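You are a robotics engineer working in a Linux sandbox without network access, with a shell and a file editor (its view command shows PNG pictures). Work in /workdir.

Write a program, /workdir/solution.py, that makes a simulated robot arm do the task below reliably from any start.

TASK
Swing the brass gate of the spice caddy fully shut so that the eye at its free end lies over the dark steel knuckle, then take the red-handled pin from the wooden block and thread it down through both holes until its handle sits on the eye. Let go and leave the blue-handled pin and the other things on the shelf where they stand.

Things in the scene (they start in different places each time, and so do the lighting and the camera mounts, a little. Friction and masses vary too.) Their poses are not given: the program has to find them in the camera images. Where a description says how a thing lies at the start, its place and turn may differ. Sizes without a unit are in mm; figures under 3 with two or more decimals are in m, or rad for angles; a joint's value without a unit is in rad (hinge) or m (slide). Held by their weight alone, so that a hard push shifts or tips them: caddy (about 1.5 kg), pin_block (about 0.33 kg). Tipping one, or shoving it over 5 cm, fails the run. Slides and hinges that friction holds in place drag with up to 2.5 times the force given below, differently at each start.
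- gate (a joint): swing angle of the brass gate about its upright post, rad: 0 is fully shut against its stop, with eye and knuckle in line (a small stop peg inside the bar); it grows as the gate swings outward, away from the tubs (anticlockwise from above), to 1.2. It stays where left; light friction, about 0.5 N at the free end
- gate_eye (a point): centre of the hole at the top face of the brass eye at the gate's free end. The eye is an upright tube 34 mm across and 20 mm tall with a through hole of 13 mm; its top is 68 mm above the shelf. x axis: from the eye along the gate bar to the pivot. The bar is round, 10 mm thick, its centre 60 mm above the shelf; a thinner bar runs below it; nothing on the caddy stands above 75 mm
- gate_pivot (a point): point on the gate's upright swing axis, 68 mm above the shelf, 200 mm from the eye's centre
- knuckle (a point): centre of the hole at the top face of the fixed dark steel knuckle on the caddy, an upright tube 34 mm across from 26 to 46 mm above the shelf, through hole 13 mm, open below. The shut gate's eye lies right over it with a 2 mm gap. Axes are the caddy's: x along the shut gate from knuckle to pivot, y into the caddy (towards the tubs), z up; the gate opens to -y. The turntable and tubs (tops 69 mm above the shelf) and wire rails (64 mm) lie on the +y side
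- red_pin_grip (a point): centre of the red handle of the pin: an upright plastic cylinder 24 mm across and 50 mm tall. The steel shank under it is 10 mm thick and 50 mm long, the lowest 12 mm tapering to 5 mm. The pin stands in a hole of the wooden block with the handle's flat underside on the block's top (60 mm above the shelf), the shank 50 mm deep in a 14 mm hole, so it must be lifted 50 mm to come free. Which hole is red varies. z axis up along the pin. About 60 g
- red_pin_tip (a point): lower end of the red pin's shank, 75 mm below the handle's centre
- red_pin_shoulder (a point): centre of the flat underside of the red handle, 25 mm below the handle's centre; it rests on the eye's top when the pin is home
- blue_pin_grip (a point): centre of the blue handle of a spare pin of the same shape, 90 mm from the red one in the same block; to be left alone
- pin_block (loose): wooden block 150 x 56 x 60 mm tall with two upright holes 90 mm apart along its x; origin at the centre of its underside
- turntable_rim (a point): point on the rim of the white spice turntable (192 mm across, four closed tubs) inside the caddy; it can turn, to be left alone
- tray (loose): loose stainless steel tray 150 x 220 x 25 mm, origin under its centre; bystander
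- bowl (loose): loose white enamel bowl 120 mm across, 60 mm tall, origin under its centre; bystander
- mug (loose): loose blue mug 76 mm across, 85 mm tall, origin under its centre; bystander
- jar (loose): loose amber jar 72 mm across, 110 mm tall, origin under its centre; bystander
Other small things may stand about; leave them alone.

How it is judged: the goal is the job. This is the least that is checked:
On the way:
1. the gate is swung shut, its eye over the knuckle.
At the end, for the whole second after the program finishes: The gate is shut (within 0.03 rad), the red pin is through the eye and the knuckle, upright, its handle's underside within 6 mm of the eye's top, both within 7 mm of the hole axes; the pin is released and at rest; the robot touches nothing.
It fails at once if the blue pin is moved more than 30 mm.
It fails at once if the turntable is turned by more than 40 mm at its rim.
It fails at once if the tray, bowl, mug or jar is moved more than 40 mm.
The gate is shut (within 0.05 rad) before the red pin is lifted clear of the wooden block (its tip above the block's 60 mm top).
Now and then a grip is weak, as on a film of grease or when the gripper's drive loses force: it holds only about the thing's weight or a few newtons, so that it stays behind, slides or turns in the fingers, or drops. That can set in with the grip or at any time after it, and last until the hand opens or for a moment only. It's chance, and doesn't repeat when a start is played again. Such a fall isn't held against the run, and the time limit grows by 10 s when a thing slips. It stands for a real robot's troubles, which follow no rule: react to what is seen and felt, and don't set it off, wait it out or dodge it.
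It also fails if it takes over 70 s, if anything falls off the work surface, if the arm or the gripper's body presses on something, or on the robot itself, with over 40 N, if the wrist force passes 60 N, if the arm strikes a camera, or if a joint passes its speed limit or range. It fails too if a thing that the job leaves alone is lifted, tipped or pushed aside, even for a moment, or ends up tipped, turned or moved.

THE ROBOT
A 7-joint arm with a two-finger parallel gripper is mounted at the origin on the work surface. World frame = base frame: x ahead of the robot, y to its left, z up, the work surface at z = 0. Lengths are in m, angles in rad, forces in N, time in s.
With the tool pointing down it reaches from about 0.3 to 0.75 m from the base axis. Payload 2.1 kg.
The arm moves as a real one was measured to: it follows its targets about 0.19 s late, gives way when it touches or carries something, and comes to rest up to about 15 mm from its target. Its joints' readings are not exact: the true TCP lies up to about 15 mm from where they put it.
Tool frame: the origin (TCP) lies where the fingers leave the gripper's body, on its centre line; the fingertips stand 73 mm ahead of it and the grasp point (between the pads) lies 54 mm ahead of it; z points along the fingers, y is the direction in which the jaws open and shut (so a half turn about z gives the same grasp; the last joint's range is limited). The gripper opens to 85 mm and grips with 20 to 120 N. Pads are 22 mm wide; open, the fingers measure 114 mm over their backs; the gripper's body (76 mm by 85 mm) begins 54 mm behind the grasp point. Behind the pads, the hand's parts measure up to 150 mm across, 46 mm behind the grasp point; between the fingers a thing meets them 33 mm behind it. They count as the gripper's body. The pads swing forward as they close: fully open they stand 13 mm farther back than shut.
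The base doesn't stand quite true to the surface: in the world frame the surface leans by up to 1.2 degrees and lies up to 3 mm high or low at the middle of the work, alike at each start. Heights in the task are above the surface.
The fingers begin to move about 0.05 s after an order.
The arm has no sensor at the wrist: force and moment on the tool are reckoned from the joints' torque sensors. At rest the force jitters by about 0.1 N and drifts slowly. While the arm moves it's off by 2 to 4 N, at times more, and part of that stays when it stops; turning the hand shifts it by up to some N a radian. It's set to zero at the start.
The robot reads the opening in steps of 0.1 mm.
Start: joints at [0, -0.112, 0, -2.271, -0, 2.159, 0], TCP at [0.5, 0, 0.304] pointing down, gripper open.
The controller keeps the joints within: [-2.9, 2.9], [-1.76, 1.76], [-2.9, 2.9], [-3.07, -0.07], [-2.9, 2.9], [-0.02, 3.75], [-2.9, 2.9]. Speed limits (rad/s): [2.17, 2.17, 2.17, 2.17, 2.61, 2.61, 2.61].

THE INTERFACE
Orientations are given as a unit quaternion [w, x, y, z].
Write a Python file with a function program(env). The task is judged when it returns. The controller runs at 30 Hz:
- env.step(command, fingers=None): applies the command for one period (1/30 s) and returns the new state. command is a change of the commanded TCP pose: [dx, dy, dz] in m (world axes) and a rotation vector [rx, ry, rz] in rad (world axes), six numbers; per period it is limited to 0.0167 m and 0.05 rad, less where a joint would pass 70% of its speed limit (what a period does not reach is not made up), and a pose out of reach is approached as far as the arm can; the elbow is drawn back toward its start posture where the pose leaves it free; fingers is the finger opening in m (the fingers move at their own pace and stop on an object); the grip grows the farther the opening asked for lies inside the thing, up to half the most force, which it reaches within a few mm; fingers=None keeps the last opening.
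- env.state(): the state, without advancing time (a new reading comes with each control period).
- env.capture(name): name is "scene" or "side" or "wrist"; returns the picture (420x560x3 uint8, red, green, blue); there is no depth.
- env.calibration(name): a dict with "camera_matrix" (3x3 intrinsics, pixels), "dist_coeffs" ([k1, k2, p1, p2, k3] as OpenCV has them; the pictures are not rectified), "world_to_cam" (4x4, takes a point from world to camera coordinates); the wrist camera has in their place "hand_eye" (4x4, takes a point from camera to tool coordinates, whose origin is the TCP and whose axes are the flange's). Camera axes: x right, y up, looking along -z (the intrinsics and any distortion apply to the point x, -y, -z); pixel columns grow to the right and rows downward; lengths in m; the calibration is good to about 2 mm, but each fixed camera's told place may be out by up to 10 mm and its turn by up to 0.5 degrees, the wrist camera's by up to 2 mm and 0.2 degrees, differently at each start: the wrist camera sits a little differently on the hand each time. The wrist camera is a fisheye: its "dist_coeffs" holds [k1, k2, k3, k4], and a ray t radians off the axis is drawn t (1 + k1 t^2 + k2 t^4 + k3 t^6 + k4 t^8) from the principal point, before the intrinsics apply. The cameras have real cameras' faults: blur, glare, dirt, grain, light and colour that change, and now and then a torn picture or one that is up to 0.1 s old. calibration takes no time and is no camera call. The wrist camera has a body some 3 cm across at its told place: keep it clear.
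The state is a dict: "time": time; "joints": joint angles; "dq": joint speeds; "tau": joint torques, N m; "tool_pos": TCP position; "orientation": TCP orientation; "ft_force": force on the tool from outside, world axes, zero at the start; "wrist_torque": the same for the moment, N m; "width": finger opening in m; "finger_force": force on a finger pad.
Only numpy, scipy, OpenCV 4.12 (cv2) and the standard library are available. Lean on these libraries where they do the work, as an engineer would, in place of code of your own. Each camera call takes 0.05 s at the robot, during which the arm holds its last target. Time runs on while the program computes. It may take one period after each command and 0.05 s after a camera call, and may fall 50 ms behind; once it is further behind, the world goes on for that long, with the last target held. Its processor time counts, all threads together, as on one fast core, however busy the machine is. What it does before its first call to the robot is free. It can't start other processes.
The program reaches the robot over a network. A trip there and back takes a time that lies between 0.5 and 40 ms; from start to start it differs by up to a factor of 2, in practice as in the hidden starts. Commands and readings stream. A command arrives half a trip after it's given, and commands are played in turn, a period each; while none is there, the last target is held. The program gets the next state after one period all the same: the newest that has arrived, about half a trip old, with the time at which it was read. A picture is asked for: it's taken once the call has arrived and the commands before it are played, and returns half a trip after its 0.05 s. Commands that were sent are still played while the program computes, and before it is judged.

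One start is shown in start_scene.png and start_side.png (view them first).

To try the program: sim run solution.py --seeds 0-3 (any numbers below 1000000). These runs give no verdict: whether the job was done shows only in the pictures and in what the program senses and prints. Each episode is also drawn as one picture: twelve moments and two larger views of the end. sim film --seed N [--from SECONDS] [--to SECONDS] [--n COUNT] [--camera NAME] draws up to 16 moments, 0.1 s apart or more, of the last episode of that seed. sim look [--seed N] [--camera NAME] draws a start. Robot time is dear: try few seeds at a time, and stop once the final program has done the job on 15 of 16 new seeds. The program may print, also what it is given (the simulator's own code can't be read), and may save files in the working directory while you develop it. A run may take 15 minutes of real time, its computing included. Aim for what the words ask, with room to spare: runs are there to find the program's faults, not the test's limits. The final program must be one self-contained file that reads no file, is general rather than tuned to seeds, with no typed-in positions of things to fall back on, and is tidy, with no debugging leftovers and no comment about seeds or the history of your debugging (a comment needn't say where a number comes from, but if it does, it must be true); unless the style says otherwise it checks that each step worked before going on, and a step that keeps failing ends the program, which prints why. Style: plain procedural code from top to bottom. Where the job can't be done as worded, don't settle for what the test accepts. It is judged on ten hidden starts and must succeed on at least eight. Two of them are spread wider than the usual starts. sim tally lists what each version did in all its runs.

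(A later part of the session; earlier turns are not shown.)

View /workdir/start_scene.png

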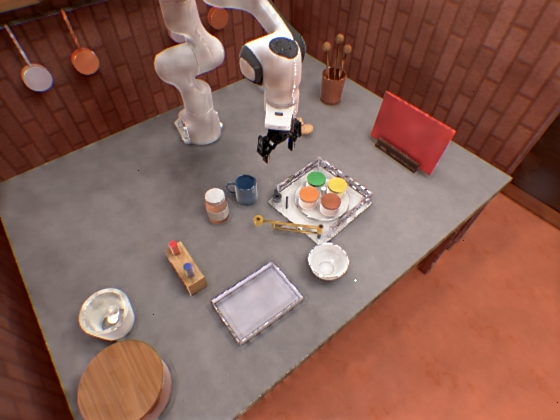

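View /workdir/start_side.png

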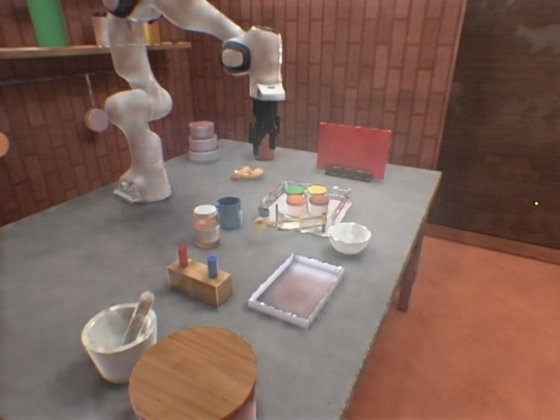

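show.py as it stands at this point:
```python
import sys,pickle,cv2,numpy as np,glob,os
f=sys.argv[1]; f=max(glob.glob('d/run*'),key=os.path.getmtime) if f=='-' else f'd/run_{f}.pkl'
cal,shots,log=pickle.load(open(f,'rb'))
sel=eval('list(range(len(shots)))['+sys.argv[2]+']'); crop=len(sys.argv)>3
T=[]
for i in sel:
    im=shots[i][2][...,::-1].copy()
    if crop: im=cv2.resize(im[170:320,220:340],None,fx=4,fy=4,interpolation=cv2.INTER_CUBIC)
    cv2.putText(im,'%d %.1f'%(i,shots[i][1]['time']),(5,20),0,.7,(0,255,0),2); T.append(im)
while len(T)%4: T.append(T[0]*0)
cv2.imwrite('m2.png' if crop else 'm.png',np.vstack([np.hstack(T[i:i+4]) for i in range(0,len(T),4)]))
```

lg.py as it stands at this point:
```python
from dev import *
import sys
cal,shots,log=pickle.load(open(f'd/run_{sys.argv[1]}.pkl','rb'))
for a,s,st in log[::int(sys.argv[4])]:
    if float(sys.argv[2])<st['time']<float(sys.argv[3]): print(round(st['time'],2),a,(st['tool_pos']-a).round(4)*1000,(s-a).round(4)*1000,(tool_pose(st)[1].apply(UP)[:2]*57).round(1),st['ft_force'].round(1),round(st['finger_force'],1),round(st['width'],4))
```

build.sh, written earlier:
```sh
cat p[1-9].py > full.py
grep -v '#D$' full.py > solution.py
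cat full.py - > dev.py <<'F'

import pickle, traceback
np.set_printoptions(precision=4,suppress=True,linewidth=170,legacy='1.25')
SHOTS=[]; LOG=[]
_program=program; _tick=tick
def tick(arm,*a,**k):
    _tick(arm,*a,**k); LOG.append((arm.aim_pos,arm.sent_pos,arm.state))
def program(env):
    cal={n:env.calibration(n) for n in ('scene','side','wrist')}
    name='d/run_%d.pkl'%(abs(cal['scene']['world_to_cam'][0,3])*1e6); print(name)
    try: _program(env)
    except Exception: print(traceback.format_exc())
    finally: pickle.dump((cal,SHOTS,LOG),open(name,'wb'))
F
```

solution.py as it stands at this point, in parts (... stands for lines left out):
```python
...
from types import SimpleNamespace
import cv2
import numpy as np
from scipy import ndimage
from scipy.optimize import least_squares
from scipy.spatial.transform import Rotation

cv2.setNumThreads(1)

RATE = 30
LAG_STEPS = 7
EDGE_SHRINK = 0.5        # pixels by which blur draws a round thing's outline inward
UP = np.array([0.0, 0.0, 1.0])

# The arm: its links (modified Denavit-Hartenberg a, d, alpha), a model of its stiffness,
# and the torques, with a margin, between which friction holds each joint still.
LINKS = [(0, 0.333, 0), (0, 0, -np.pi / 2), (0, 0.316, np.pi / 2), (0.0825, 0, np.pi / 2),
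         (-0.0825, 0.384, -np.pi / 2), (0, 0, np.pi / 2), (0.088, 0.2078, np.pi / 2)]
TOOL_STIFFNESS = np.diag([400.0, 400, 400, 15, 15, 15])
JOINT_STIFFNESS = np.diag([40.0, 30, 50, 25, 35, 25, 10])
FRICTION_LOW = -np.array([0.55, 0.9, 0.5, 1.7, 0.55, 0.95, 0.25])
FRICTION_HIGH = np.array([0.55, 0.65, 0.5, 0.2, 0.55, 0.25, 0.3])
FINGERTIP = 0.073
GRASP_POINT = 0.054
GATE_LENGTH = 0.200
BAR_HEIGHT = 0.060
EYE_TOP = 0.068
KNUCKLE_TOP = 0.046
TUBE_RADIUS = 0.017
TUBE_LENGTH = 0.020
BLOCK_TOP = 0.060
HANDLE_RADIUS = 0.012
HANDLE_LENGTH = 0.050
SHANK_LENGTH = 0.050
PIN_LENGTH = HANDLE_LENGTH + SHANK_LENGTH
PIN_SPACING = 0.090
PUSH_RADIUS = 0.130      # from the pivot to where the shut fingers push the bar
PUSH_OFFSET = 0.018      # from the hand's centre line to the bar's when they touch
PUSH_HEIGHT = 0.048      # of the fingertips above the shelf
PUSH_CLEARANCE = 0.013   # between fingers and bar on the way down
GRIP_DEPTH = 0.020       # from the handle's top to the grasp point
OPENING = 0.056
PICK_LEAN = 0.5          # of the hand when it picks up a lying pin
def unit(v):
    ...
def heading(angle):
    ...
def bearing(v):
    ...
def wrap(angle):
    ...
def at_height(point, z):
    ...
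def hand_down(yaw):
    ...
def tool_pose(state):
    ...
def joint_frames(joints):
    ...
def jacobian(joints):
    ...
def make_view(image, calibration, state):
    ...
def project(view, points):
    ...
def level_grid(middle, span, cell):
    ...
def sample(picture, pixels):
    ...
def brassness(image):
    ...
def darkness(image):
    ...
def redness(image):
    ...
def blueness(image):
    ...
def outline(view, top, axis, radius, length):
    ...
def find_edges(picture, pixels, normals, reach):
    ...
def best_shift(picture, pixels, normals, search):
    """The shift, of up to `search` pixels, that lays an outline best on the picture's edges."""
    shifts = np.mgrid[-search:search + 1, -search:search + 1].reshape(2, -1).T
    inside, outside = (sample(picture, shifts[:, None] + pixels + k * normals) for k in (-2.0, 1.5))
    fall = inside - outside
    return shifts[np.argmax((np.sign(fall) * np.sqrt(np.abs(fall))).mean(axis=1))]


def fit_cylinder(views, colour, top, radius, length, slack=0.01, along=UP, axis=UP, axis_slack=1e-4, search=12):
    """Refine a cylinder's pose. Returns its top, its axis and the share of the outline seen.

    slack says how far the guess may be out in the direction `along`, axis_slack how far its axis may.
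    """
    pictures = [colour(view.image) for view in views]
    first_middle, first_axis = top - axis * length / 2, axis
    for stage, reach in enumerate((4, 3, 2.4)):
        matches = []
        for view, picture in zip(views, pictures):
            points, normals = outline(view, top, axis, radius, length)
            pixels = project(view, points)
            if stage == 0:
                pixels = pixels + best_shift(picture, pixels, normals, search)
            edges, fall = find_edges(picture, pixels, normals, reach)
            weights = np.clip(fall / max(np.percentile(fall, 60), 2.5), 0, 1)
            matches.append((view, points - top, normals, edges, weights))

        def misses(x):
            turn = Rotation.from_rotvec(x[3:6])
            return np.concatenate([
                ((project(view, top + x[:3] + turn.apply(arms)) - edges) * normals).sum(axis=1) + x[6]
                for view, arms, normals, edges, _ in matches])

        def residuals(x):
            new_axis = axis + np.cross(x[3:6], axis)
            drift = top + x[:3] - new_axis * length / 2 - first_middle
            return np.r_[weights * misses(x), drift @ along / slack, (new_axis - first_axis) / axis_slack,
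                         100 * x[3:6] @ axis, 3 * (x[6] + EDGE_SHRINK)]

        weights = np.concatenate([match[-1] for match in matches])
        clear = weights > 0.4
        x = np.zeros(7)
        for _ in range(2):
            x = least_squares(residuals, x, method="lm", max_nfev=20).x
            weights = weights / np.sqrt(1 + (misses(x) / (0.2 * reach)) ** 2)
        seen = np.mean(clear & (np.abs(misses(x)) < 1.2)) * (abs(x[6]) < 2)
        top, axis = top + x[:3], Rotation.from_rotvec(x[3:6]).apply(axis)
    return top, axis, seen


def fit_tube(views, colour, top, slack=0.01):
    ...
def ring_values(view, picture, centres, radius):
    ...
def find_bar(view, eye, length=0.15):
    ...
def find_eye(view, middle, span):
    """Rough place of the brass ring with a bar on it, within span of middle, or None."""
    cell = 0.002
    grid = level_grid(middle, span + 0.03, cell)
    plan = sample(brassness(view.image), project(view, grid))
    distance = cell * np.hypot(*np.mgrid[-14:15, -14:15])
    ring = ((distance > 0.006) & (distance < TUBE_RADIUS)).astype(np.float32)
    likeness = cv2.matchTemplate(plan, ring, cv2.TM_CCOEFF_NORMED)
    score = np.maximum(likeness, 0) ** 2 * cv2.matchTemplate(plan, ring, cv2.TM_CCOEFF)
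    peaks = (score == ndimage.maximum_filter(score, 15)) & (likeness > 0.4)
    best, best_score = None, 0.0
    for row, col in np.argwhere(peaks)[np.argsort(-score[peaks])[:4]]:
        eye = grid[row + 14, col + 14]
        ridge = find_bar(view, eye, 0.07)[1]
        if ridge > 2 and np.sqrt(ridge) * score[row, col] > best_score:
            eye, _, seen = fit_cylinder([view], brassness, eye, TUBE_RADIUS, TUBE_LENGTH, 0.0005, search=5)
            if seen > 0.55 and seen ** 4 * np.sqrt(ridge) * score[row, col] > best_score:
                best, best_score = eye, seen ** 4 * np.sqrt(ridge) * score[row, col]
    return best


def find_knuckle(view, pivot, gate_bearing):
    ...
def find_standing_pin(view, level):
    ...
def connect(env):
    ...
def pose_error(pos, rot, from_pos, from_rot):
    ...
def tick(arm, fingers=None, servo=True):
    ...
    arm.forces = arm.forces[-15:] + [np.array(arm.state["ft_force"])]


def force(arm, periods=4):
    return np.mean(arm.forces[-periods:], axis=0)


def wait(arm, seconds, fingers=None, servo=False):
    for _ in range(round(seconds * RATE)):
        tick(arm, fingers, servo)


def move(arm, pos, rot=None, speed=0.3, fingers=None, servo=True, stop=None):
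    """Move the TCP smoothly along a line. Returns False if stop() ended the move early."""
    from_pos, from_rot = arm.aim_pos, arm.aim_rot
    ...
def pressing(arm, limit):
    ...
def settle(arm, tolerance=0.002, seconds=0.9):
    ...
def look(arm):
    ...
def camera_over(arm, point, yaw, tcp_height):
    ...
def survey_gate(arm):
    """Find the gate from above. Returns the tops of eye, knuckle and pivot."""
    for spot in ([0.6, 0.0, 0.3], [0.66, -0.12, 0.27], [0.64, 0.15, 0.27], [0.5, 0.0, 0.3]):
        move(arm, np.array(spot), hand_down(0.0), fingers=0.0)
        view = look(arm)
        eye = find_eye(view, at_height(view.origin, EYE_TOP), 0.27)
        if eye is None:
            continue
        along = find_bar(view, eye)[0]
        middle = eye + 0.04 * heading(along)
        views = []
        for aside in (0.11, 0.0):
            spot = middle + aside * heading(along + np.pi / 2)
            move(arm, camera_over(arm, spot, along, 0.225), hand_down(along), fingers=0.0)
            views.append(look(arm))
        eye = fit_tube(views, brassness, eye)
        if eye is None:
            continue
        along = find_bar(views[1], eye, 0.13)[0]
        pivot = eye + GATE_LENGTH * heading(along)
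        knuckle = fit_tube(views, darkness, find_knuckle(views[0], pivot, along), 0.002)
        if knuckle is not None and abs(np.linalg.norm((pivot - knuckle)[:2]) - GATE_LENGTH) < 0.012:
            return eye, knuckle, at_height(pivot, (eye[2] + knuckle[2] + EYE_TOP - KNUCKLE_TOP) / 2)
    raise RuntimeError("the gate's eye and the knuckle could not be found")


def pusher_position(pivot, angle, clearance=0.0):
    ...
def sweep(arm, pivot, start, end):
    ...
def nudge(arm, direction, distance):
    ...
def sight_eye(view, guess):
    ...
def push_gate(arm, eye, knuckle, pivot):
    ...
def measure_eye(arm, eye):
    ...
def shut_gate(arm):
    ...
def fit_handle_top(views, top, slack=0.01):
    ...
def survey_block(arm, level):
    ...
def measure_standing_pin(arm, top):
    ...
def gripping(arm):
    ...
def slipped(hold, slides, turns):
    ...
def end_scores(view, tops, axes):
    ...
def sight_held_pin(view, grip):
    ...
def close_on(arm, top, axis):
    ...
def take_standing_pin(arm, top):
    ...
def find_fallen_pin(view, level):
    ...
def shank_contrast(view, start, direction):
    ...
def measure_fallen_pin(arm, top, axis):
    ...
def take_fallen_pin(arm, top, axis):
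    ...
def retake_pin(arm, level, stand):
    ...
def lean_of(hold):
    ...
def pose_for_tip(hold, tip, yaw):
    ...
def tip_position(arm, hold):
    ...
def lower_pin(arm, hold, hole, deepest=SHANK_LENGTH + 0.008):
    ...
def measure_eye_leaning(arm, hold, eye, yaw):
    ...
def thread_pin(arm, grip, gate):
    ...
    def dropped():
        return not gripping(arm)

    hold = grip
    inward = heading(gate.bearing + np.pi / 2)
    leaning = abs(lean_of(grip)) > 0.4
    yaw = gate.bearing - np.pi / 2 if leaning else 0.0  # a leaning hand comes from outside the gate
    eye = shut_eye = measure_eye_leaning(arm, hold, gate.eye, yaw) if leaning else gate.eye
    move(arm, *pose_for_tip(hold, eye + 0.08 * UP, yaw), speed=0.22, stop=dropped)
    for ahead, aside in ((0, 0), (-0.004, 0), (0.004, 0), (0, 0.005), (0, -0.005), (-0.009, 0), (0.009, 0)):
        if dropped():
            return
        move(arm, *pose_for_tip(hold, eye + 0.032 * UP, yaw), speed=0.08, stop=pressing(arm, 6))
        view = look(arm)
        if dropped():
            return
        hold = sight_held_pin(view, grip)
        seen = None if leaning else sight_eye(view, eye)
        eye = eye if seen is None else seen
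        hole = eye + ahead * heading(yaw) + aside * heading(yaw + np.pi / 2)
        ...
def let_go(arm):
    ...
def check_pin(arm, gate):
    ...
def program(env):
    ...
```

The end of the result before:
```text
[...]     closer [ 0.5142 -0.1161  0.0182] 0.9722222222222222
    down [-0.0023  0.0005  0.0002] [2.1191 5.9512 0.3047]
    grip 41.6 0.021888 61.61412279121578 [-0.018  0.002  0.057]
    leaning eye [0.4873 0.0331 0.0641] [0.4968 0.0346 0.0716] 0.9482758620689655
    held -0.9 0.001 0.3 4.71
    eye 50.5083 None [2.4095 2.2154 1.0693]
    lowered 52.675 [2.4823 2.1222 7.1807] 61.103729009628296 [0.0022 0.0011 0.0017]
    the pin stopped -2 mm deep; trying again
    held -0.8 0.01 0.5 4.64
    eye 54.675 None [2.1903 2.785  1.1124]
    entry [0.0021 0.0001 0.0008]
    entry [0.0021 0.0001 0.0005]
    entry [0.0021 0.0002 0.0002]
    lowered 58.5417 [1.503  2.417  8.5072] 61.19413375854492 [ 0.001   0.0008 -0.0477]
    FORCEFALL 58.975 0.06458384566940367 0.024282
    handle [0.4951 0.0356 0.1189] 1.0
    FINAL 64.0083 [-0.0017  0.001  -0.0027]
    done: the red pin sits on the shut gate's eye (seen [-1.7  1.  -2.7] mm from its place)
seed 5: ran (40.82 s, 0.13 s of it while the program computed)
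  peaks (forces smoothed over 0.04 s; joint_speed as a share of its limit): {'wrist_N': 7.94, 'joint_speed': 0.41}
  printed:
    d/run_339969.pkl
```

```bash
cd /workdir; python show.py 339969 :; python lg.py 339969 20 41 15 | cut -c1-130
```

View /workdir/m.png

```text
20.26 [ 0.5691 -0.4962  0.2191] [-6.6 -2.3 -1.8] [-0.9 -0.4 -0.2] [-0.4 -0.3] [ 1.2 -1.6  1. ] 0.0 0.056
20.99 [ 0.5691 -0.4962  0.2191] [0.6 1.  0.2] [-0.9 -0.4 -0.2] [0.7 0.5] [ 1.2 -2.1  1.1] 0.0 0.056
21.49 [ 0.5048 -0.4707  0.2191] [ 38.2 -19.3  -5.1] [-4.9  3.7  0.9] [-0.4 -1. ] [ 3.  -0.6  0.5] 0.0 0.056
21.99 [ 0.504  -0.4704  0.2191] [0.8 1.6 1.6] [-5.3  4.1  1. ] [-0.5 -0.3] [ 2.5 -1.  -0.2] 0.0 0.056
22.73 [ 0.5022 -0.4653  0.2132] [ 1.9 -3.   5.2] [-4.9  3.7  0.1] [-0.3 -0.3] [ 2.5 -0.1  0.7] 0.0 0.056
23.23 [ 0.4959 -0.4472  0.1925] [ 4.  -4.8  4.1] [-7.   5.3  1.9] [0.  0.1] [ 2.1 -1.1  1.7] 0.0 0.056
23.95 [ 0.4959 -0.4471  0.1919] [-0.7  2.9  0.6] [-5.1  2.8  0.6] [0.1 0.2] [ 1.3 -2.6 -0.2] 0.0 0.056
24.45 [ 0.4959 -0.4466  0.171 ] [-1.2  0.7 13.6] [-2.3 -1.2 -3. ] [0.3 0.3] [0.9 0.1 0.4] 0.0 0.056
24.95 [ 0.4959 -0.4463  0.1583] [-0.1  0.2  2. ] [-2.1 -1.5 -2.8] [0.2 0.3] [ 2.2 -0.5 -0.3] 0.0 0.056
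25.45 [ 0.4959 -0.4463  0.1583] [ 0.  -0.4  0.8] [-2.2 -1.4 -2.9] [0.2 0.1] [ 2.3 -1.1  0.8] 58.6 0.0227
25.95 [ 0.4959 -0.4463  0.1675] [-0.  -0.6 -8.2] [-2.3 -0.   3.8] [0.1 0. ] [ 2.1 -0.5  0.2] 17.1 0.0235
26.45 [ 0.4959 -0.4463  0.1843] [ 1.8 -2.2 -6. ] [-3.   1.4  4. ] [-0.2 -0.3] [ 2.4 -0.5 -2.2] 17.1 0.0235
27.18 [ 0.4959 -0.4463  0.1892] [ 1.9 -1.7 -5.2] [-3.9  1.9  4. ] [-0.2 -0.5] [ 1.5  0.3 -1.2] 17.1 0.0235
27.68 [ 0.4959 -0.4463  0.2417] [  0.4   0.3 -29.4] [-3.8  1.8  4. ] [-0.3 -0.2] [ 1.1 -1.5 -1.4] 17.1 0.0235
28.18 [ 0.4959 -0.4463  0.2964] [  1.7   1.5 -18.8] [-4.1  1.4  3.8] [-0.1 -0.2] [ 0.5 -0.  -1.7] 17.1 0.0235
28.68 [ 0.4957 -0.4308  0.3029] [  0.4 -13.6  -0. ] [-5.9  4.3  0.2] [ 0.  -0.2] [ 0.8 -0.9  0.6] 17.1 0.0235
29.18 [ 0.4945 -0.3479  0.3004] [  5.2 -44.1  -1.6] [-5.   5.1  0.3] [-0.   0.6] [ 1.9 -3.4  0.1] 17.1 0.0235
29.68 [ 0.4927 -0.2181  0.2965] [  9.8 -55.9  -0.8] [-5.2  5.1  0.1] [-0.3  0.6] [ 0.8 -0.7 -0.6] 17.1 0.0235
30.18 [ 0.4906 -0.0696  0.2921] [  6.3 -58.6  -0.4] [-6.   4.6 -0.1] [-0.5 -0.1] [ 2.5 -2.8 -1. ] 17.1 0.0235
30.68 [0.4887 0.0696 0.288 ] [  0.7 -50.9   0.1] [-6.7  2.8 -0.6] [-0.2 -0.5] [ 0.5  0.5 -1.9] 17.1 0.0235
31.18 [0.4873 0.1712 0.2849] [ -3.5 -35.8   1.2] [ 1.4  2.6 -1.5] [ 0.  -0.2] [ 0.4 -1.1 -0.2] 17.1 0.0235
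31.68 [0.4868 0.2074 0.2837] [-1.2 -3.6 -0. ] [ 2.2  2.2 -0.3] [0.  0.1] [ 0.7  0.4 -1.2] 17.1 0.0235
32.17 [0.4868 0.2074 0.2533] [-0.5 -1.8 16. ] [-1.5  1.1 -4.4] [-0.  -0.1] [ 0.4 -1.9  1.2] 17.1 0.0235
32.67 [0.4868 0.2074 0.2359] [-0.3 -0.2 -0.7] [-1.3  0.8 -3.9] [-0.2 -0. ] [ 0.3 -0.6 -0.3] 17.1 0.0235
33.4 [0.4846 0.2073 0.2284] [1.9 0.3 3.7] [-2.4  0.7 -3.4] [-0.1 -0.1] [ 0.6 -0.3 -0.7] 17.1 0.0235
33.9 [0.4843 0.2073 0.2144] [-0.9 -0.7  5.9] [-0.9  0.9 -3.4] [ 0. -0.] [ 1.9 -0.5  0.7] 17.1 0.0235
34.4 [0.4843 0.2073 0.2004] [ 0.  -0.3  5.6] [-1.   0.5 -3.3] [-0.   0.1] [ 0.8 -0.9 -0.4] 17.1 0.0235
34.9 [0.4843 0.2073 0.1864] [-0.  -0.3  5.8] [-1.1  0.9 -3.1] [-0.  0.] [ 1.  -0.7  0.9] 17.1 0.0235
35.4 [0.4843 0.2073 0.1724] [-0.1 -0.1  6. ] [-1.1  0.8 -2.9] [-0.  0.] [ 0.9 -0.5  0.8] 17.1 0.0235
35.9 [0.4843 0.2073 0.1584] [-0.1  0.1  6.2] [-1.2  0.8 -2.8] [-0.  0.] [ 0.7 -0.2 -0.4] 17.1 0.0235
36.4 [0.4843 0.2073 0.1444] [0.4 0.2 8.6] [-1.3  0.7 -2.6] [0.1 0.1] [ 0.4 -0.3  3.1] 17.3 0.0235
36.9 [0.4843 0.2073 0.1436] [1.4 0.7 4. ] [-3.2 -0.6  4.7] [0.5 0.1] [-0.3 -1.4  5. ] 58.6 0.0227
37.4 [0.4843 0.2073 0.1455] [ 1.9 -0.3  2.3] [-2.7 -0.3  4.8] [0.5 0.1] [-0.6 -1.3  0.7] 0.0 0.056
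37.9 [0.4843 0.2073 0.1885] [  3.8   0.4 -27.8] [-0.7  0.6  4.9] [-0.2 -0.3] [ 1.2 -1.7  0.1] 0.0 0.056
38.4 [0.49   0.2074 0.2198] [-1.9 -0.1 -4.8] [-2.2  0.2  1.2] [ 0.2 -0.1] [ 0.8 -1.7 -1.3] 0.0 0.056
38.9 [0.5062 0.2074 0.2321] [-1.1 -3.1  2.3] [-1.   0.2  0.3] [ 0.3 -0.1] [ 0.8 -0.9  0.5] 0.0 0.056
```

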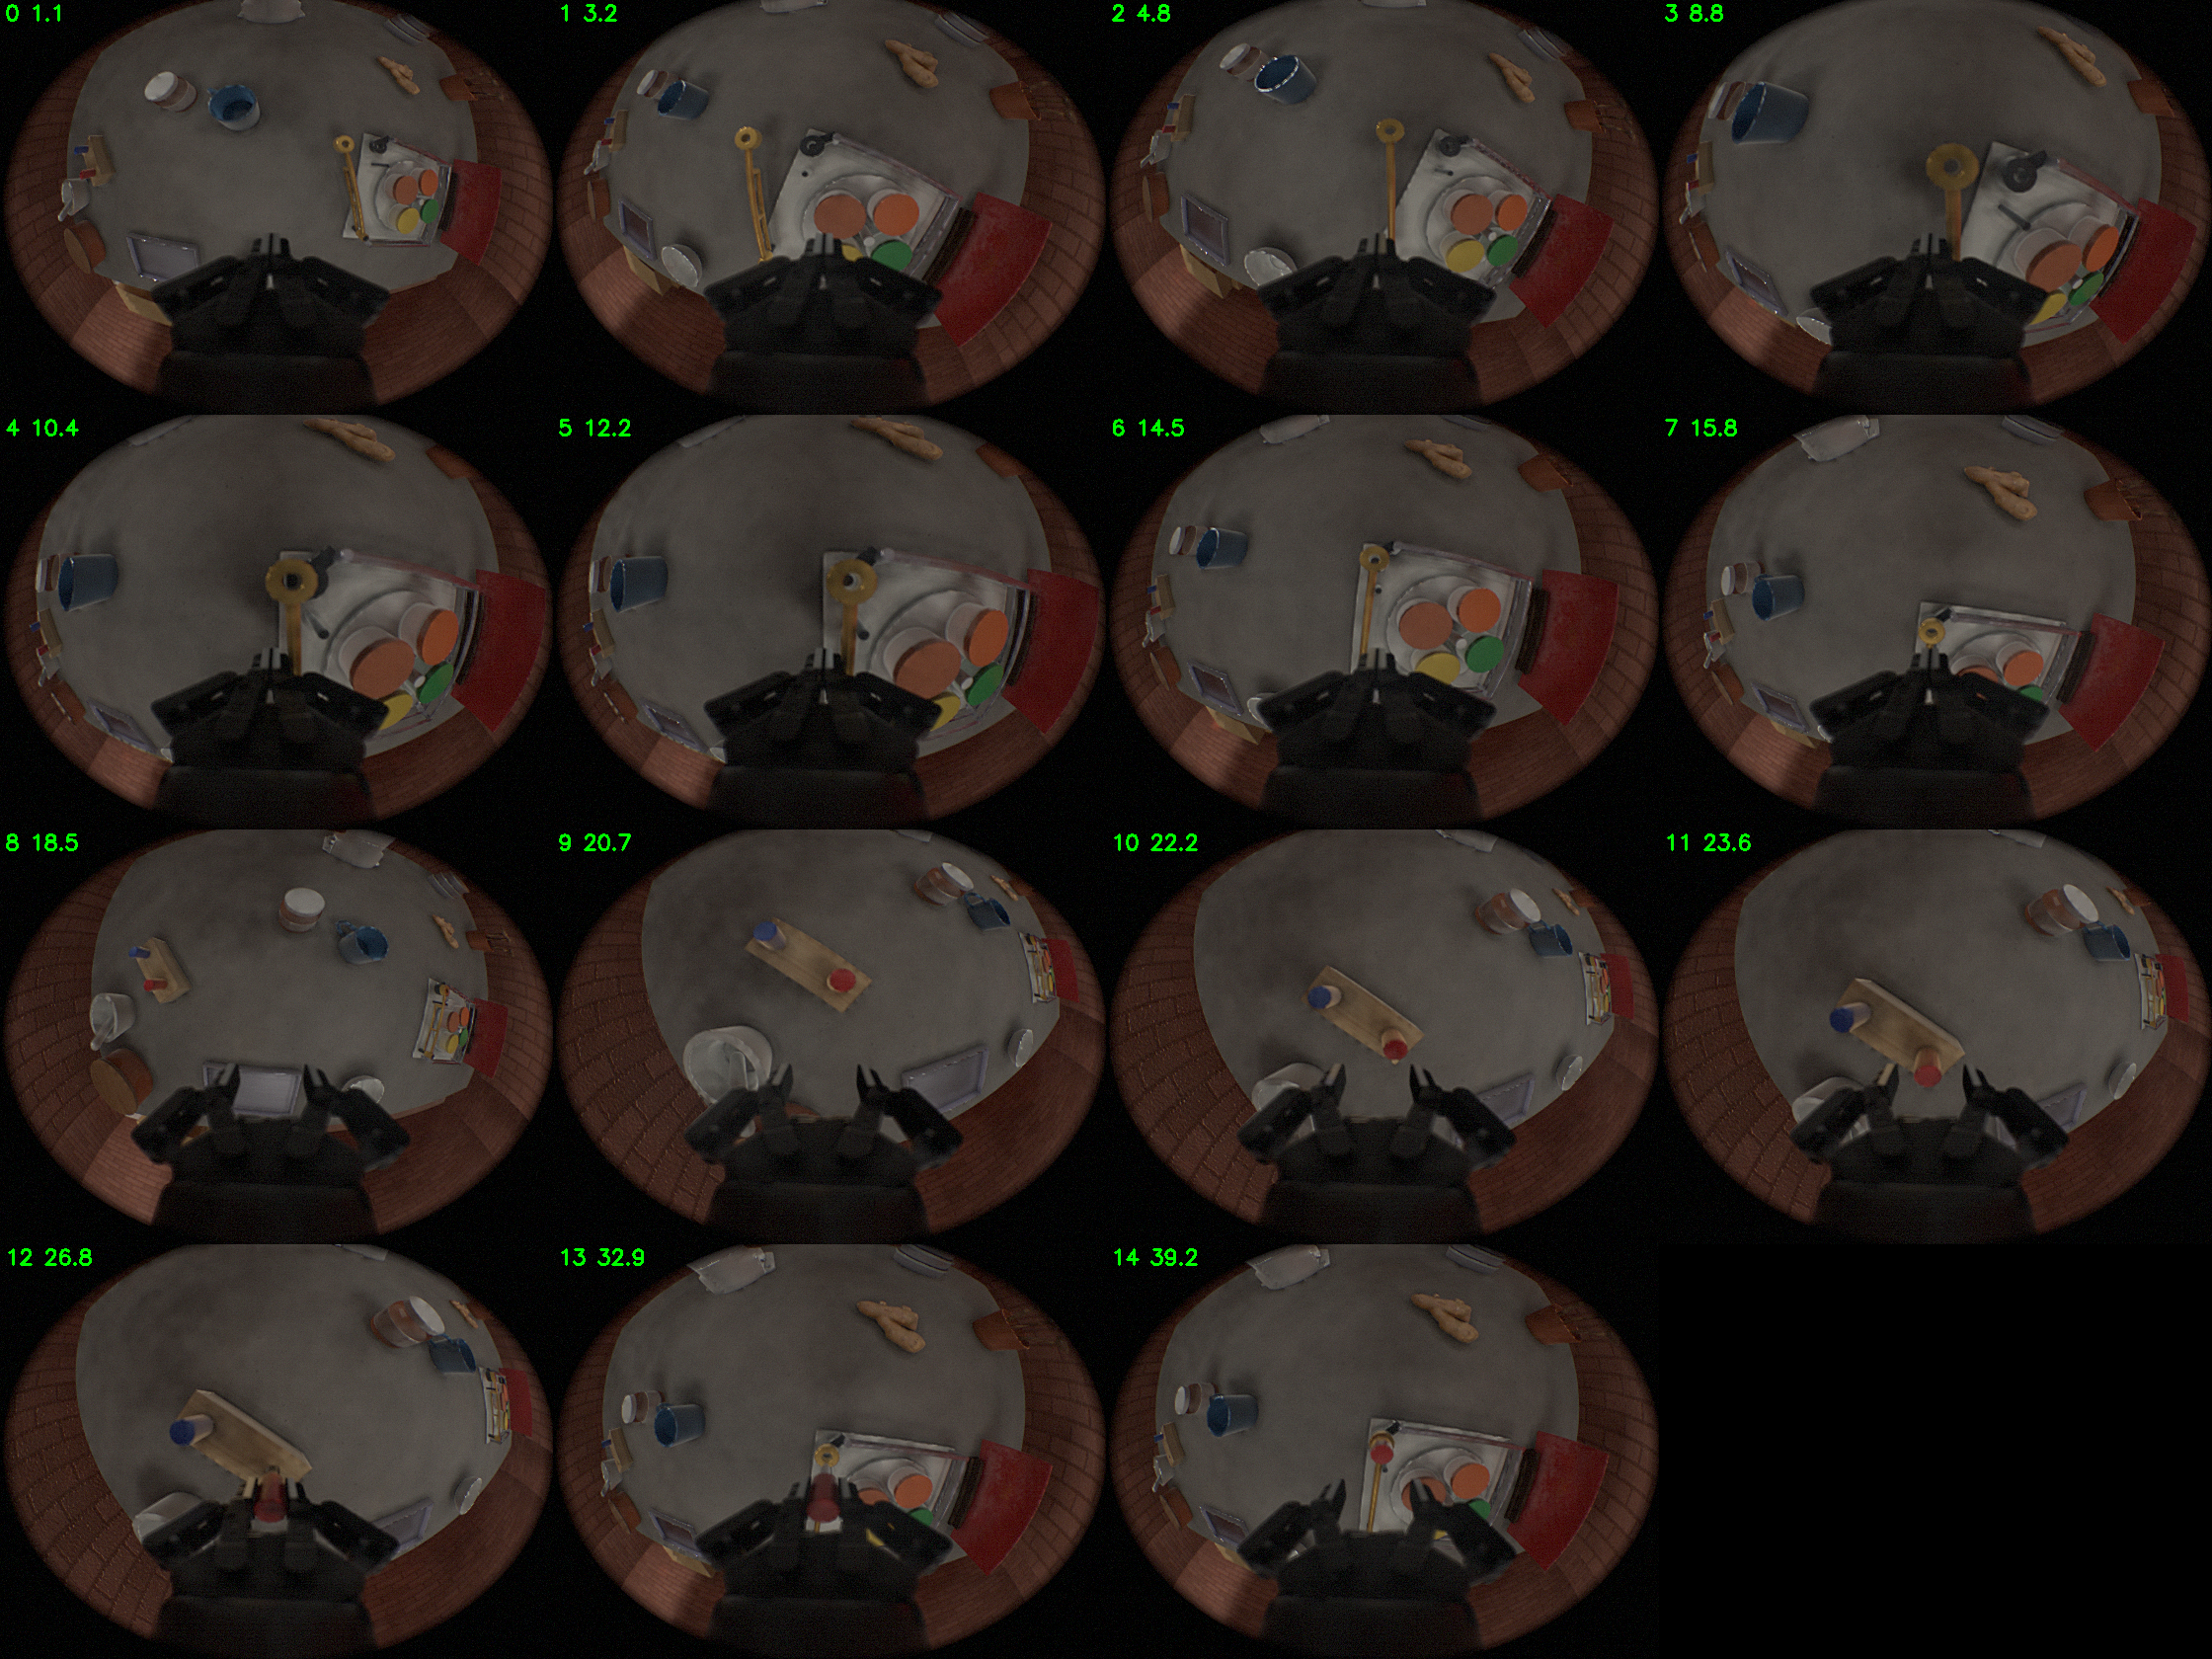

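```bash
cd /workdir; python - <<'E'
s=open('p1.py').read()
s=s.replace("slack=0.01, along=UP, axis=UP","slack=0.01, axis=UP").replace("drift @ along / slack","drift[2] / slack")
s=s.replace("slack says how far the guess may be out in the direction `along`, axis_slack how far its axis may.","""slack says how far the guessed height may be out, axis_slack the same for the axis.
    The unknowns x are a shift, a turn and the edges' common offset in pixels.""")
s=s.replace("EDGE_SHRINK = 0.5        # pixels by which blur draws a round thing's outline inward","EDGE_SHRINK = 0.5        # pixels by which a round thing's outline appears drawn inward")
s=s.replace("LAG_STEPS = 7\n","LAG_STEPS = 7            # periods by which the arm follows its target\n")
s=s.replace("        if ridge > 2 and np.sqrt(ridge) * score[row, col] > best_score:","        merit = np.sqrt(max(ridge, 0.0)) * score[row, col]\n        if ridge > 2 and merit > best_score:").replace("seen ** 4 * np.sqrt(ridge) * score[row, col]","seen ** 4 * merit")
s=s.replace("Rough place of the brass ring","Top of the brass ring")
open('p1.py','w').write(s)
s=open('p2.py').read()
s=s.replace('''fingers=None, servo=False):
    for _ in range(round(seconds * RATE)):
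        tick(arm, fingers, servo)''','''fingers=None):
    for _ in range(round(seconds * RATE)):
        tick(arm, fingers, servo=False)''')
s=s.replace('''            spot = middle + aside * heading(along + np.pi / 2)
            move(arm, camera_over(arm, spot, along''','''            below = middle + aside * heading(along + np.pi / 2)
            move(arm, camera_over(arm, below, along''')
open('p2.py','w').write(s)
s=open('p3.py').read()
s=s.replace("        hold = sight_held_pin(view, grip)\n","        hold = sight_held_pin(view, grip)\n        if hold.slide > 0.002:\n            print(f\"the pin has slid {hold.slide * 1000:.0f} mm in the fingers; allowing for it\")\n")
open('p3.py','w').write(s)
E
sh build.sh; grep -n -e 'print' -e SHOTS solution.py; sim run solution.py --seeds 1001-1008
```

```text
553:        print("the gate was not seen shut; trying again")
666:        print("the grip did not hold; gripping again")
829:            print(f"the pin has slid {hold.slide * 1000:.0f} mm in the fingers; allowing for it")
848:        print(f"the pin stopped {depth * 1000:.0f} mm deep; trying again")
887:                print("the pin has left the hand; looking for it")
897:                print(f"done: the red pin sits on the shut gate's eye (seen {off} mm from its place)")
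902:        print("stopped:", error)
seed 1001: ran (51.91 s, 0.12 s of it while the program computed)
  peaks (forces smoothed over 0.04 s; joint_speed as a share of its limit): {'wrist_N': 6.79, 'joint_speed': 0.4}
  printed:
    the grip did not hold; gripping again
    the grip did not hold; gripping again
    done: the red pin sits on the shut gate's eye (seen [-1.2 -0.9  3.2] mm from its place)
seed 1002: ran (38.93 s, 0.06 s of it while the program computed)
  peaks (forces smoothed over 0.04 s; joint_speed as a share of its limit): {'wrist_N': 6.52, 'joint_speed': 0.39}
  printed:
    done: the red pin sits on the shut gate's eye (seen [-1.3 -0.5  2. ] mm from its place)
seed 1003: ran (36.78 s)
  peaks (forces smoothed over 0.04 s; joint_speed as a share of its limit): {'wrist_N': 7.79, 'joint_speed': 0.46}
  printed:
    done: the red pin sits on the shut gate's eye (seen [-1.8  0.7  0.5] mm from its place)
seed 1004: ran (39.24 s, 0.11 s of it while the program computed)
  peaks (forces smoothed over 0.04 s; joint_speed as a share of its limit): {'wrist_N': 6.74, 'joint_speed': 0.39}
  printed:
    done: the red pin sits on the shut gate's eye (seen [ 0.  -0.1 -2.4] mm from its place)
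seed 1005: ran (38.87 s, 0.06 s of it while the program computed)
  peaks (forces smoothed over 0.04 s; joint_speed as a share of its limit): {'wrist_N': 10.97, 'joint_speed': 0.41}
  printed:
    done: the red pin sits on the shut gate's eye (seen [-0.7  0.7  0.8] mm from its place)
seed 1006: ran (38.97 s)
  peaks (forces smoothed over 0.04 s; joint_speed as a share of its limit): {'wrist_N': 7.05, 'joint_speed': 0.42}
  printed:
    done: the red pin sits on the shut gate's eye (seen [-1.8  0.6  1.9] mm from its place)
seed 1007: ran (45.28 s, 0.05 s of it while the program computed)
  peaks (forces smoothed over 0.04 s; joint_speed as a share of its limit): {'wrist_N': 7.28, 'joint_speed': 0.37}
  printed:
    the grip did not hold; gripping again
    done: the red pin sits on the shut gate's eye (seen [-1.3  0.6  4.5] mm from its place)
seed 1008: ran (40.6 s, 0.08 s of it while the program computed)
  peaks (forces smoothed over 0.04 s; joint_speed as a share of its limit): {'wrist_N': 8.33, 'joint_speed': 0.54}
  printed:
    done: the red pin sits on the shut gate's eye (seen [-1.6  1.5 -1.7] mm from its place)
seed 1001 drawn, picture: /workdir/pics/film_47_1001.png
seed 1002 drawn, picture: /workdir/pics/film_47_1002.png
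seed 1003 drawn, picture: /workdir/pics/film_47_1003.png
seed 1004 drawn, picture: /workdir/pics/film_47_1004.png
seed 1005 drawn, picture: /workdir/pics/film_47_1005.png
seed 1006 drawn, picture: /workdir/pics/film_47_1006.png
seed 1007 drawn, picture: /workdir/pics/film_47_1007.png
seed 1008 drawn, picture: /workdir/pics/film_47_1008.png
8 run
```

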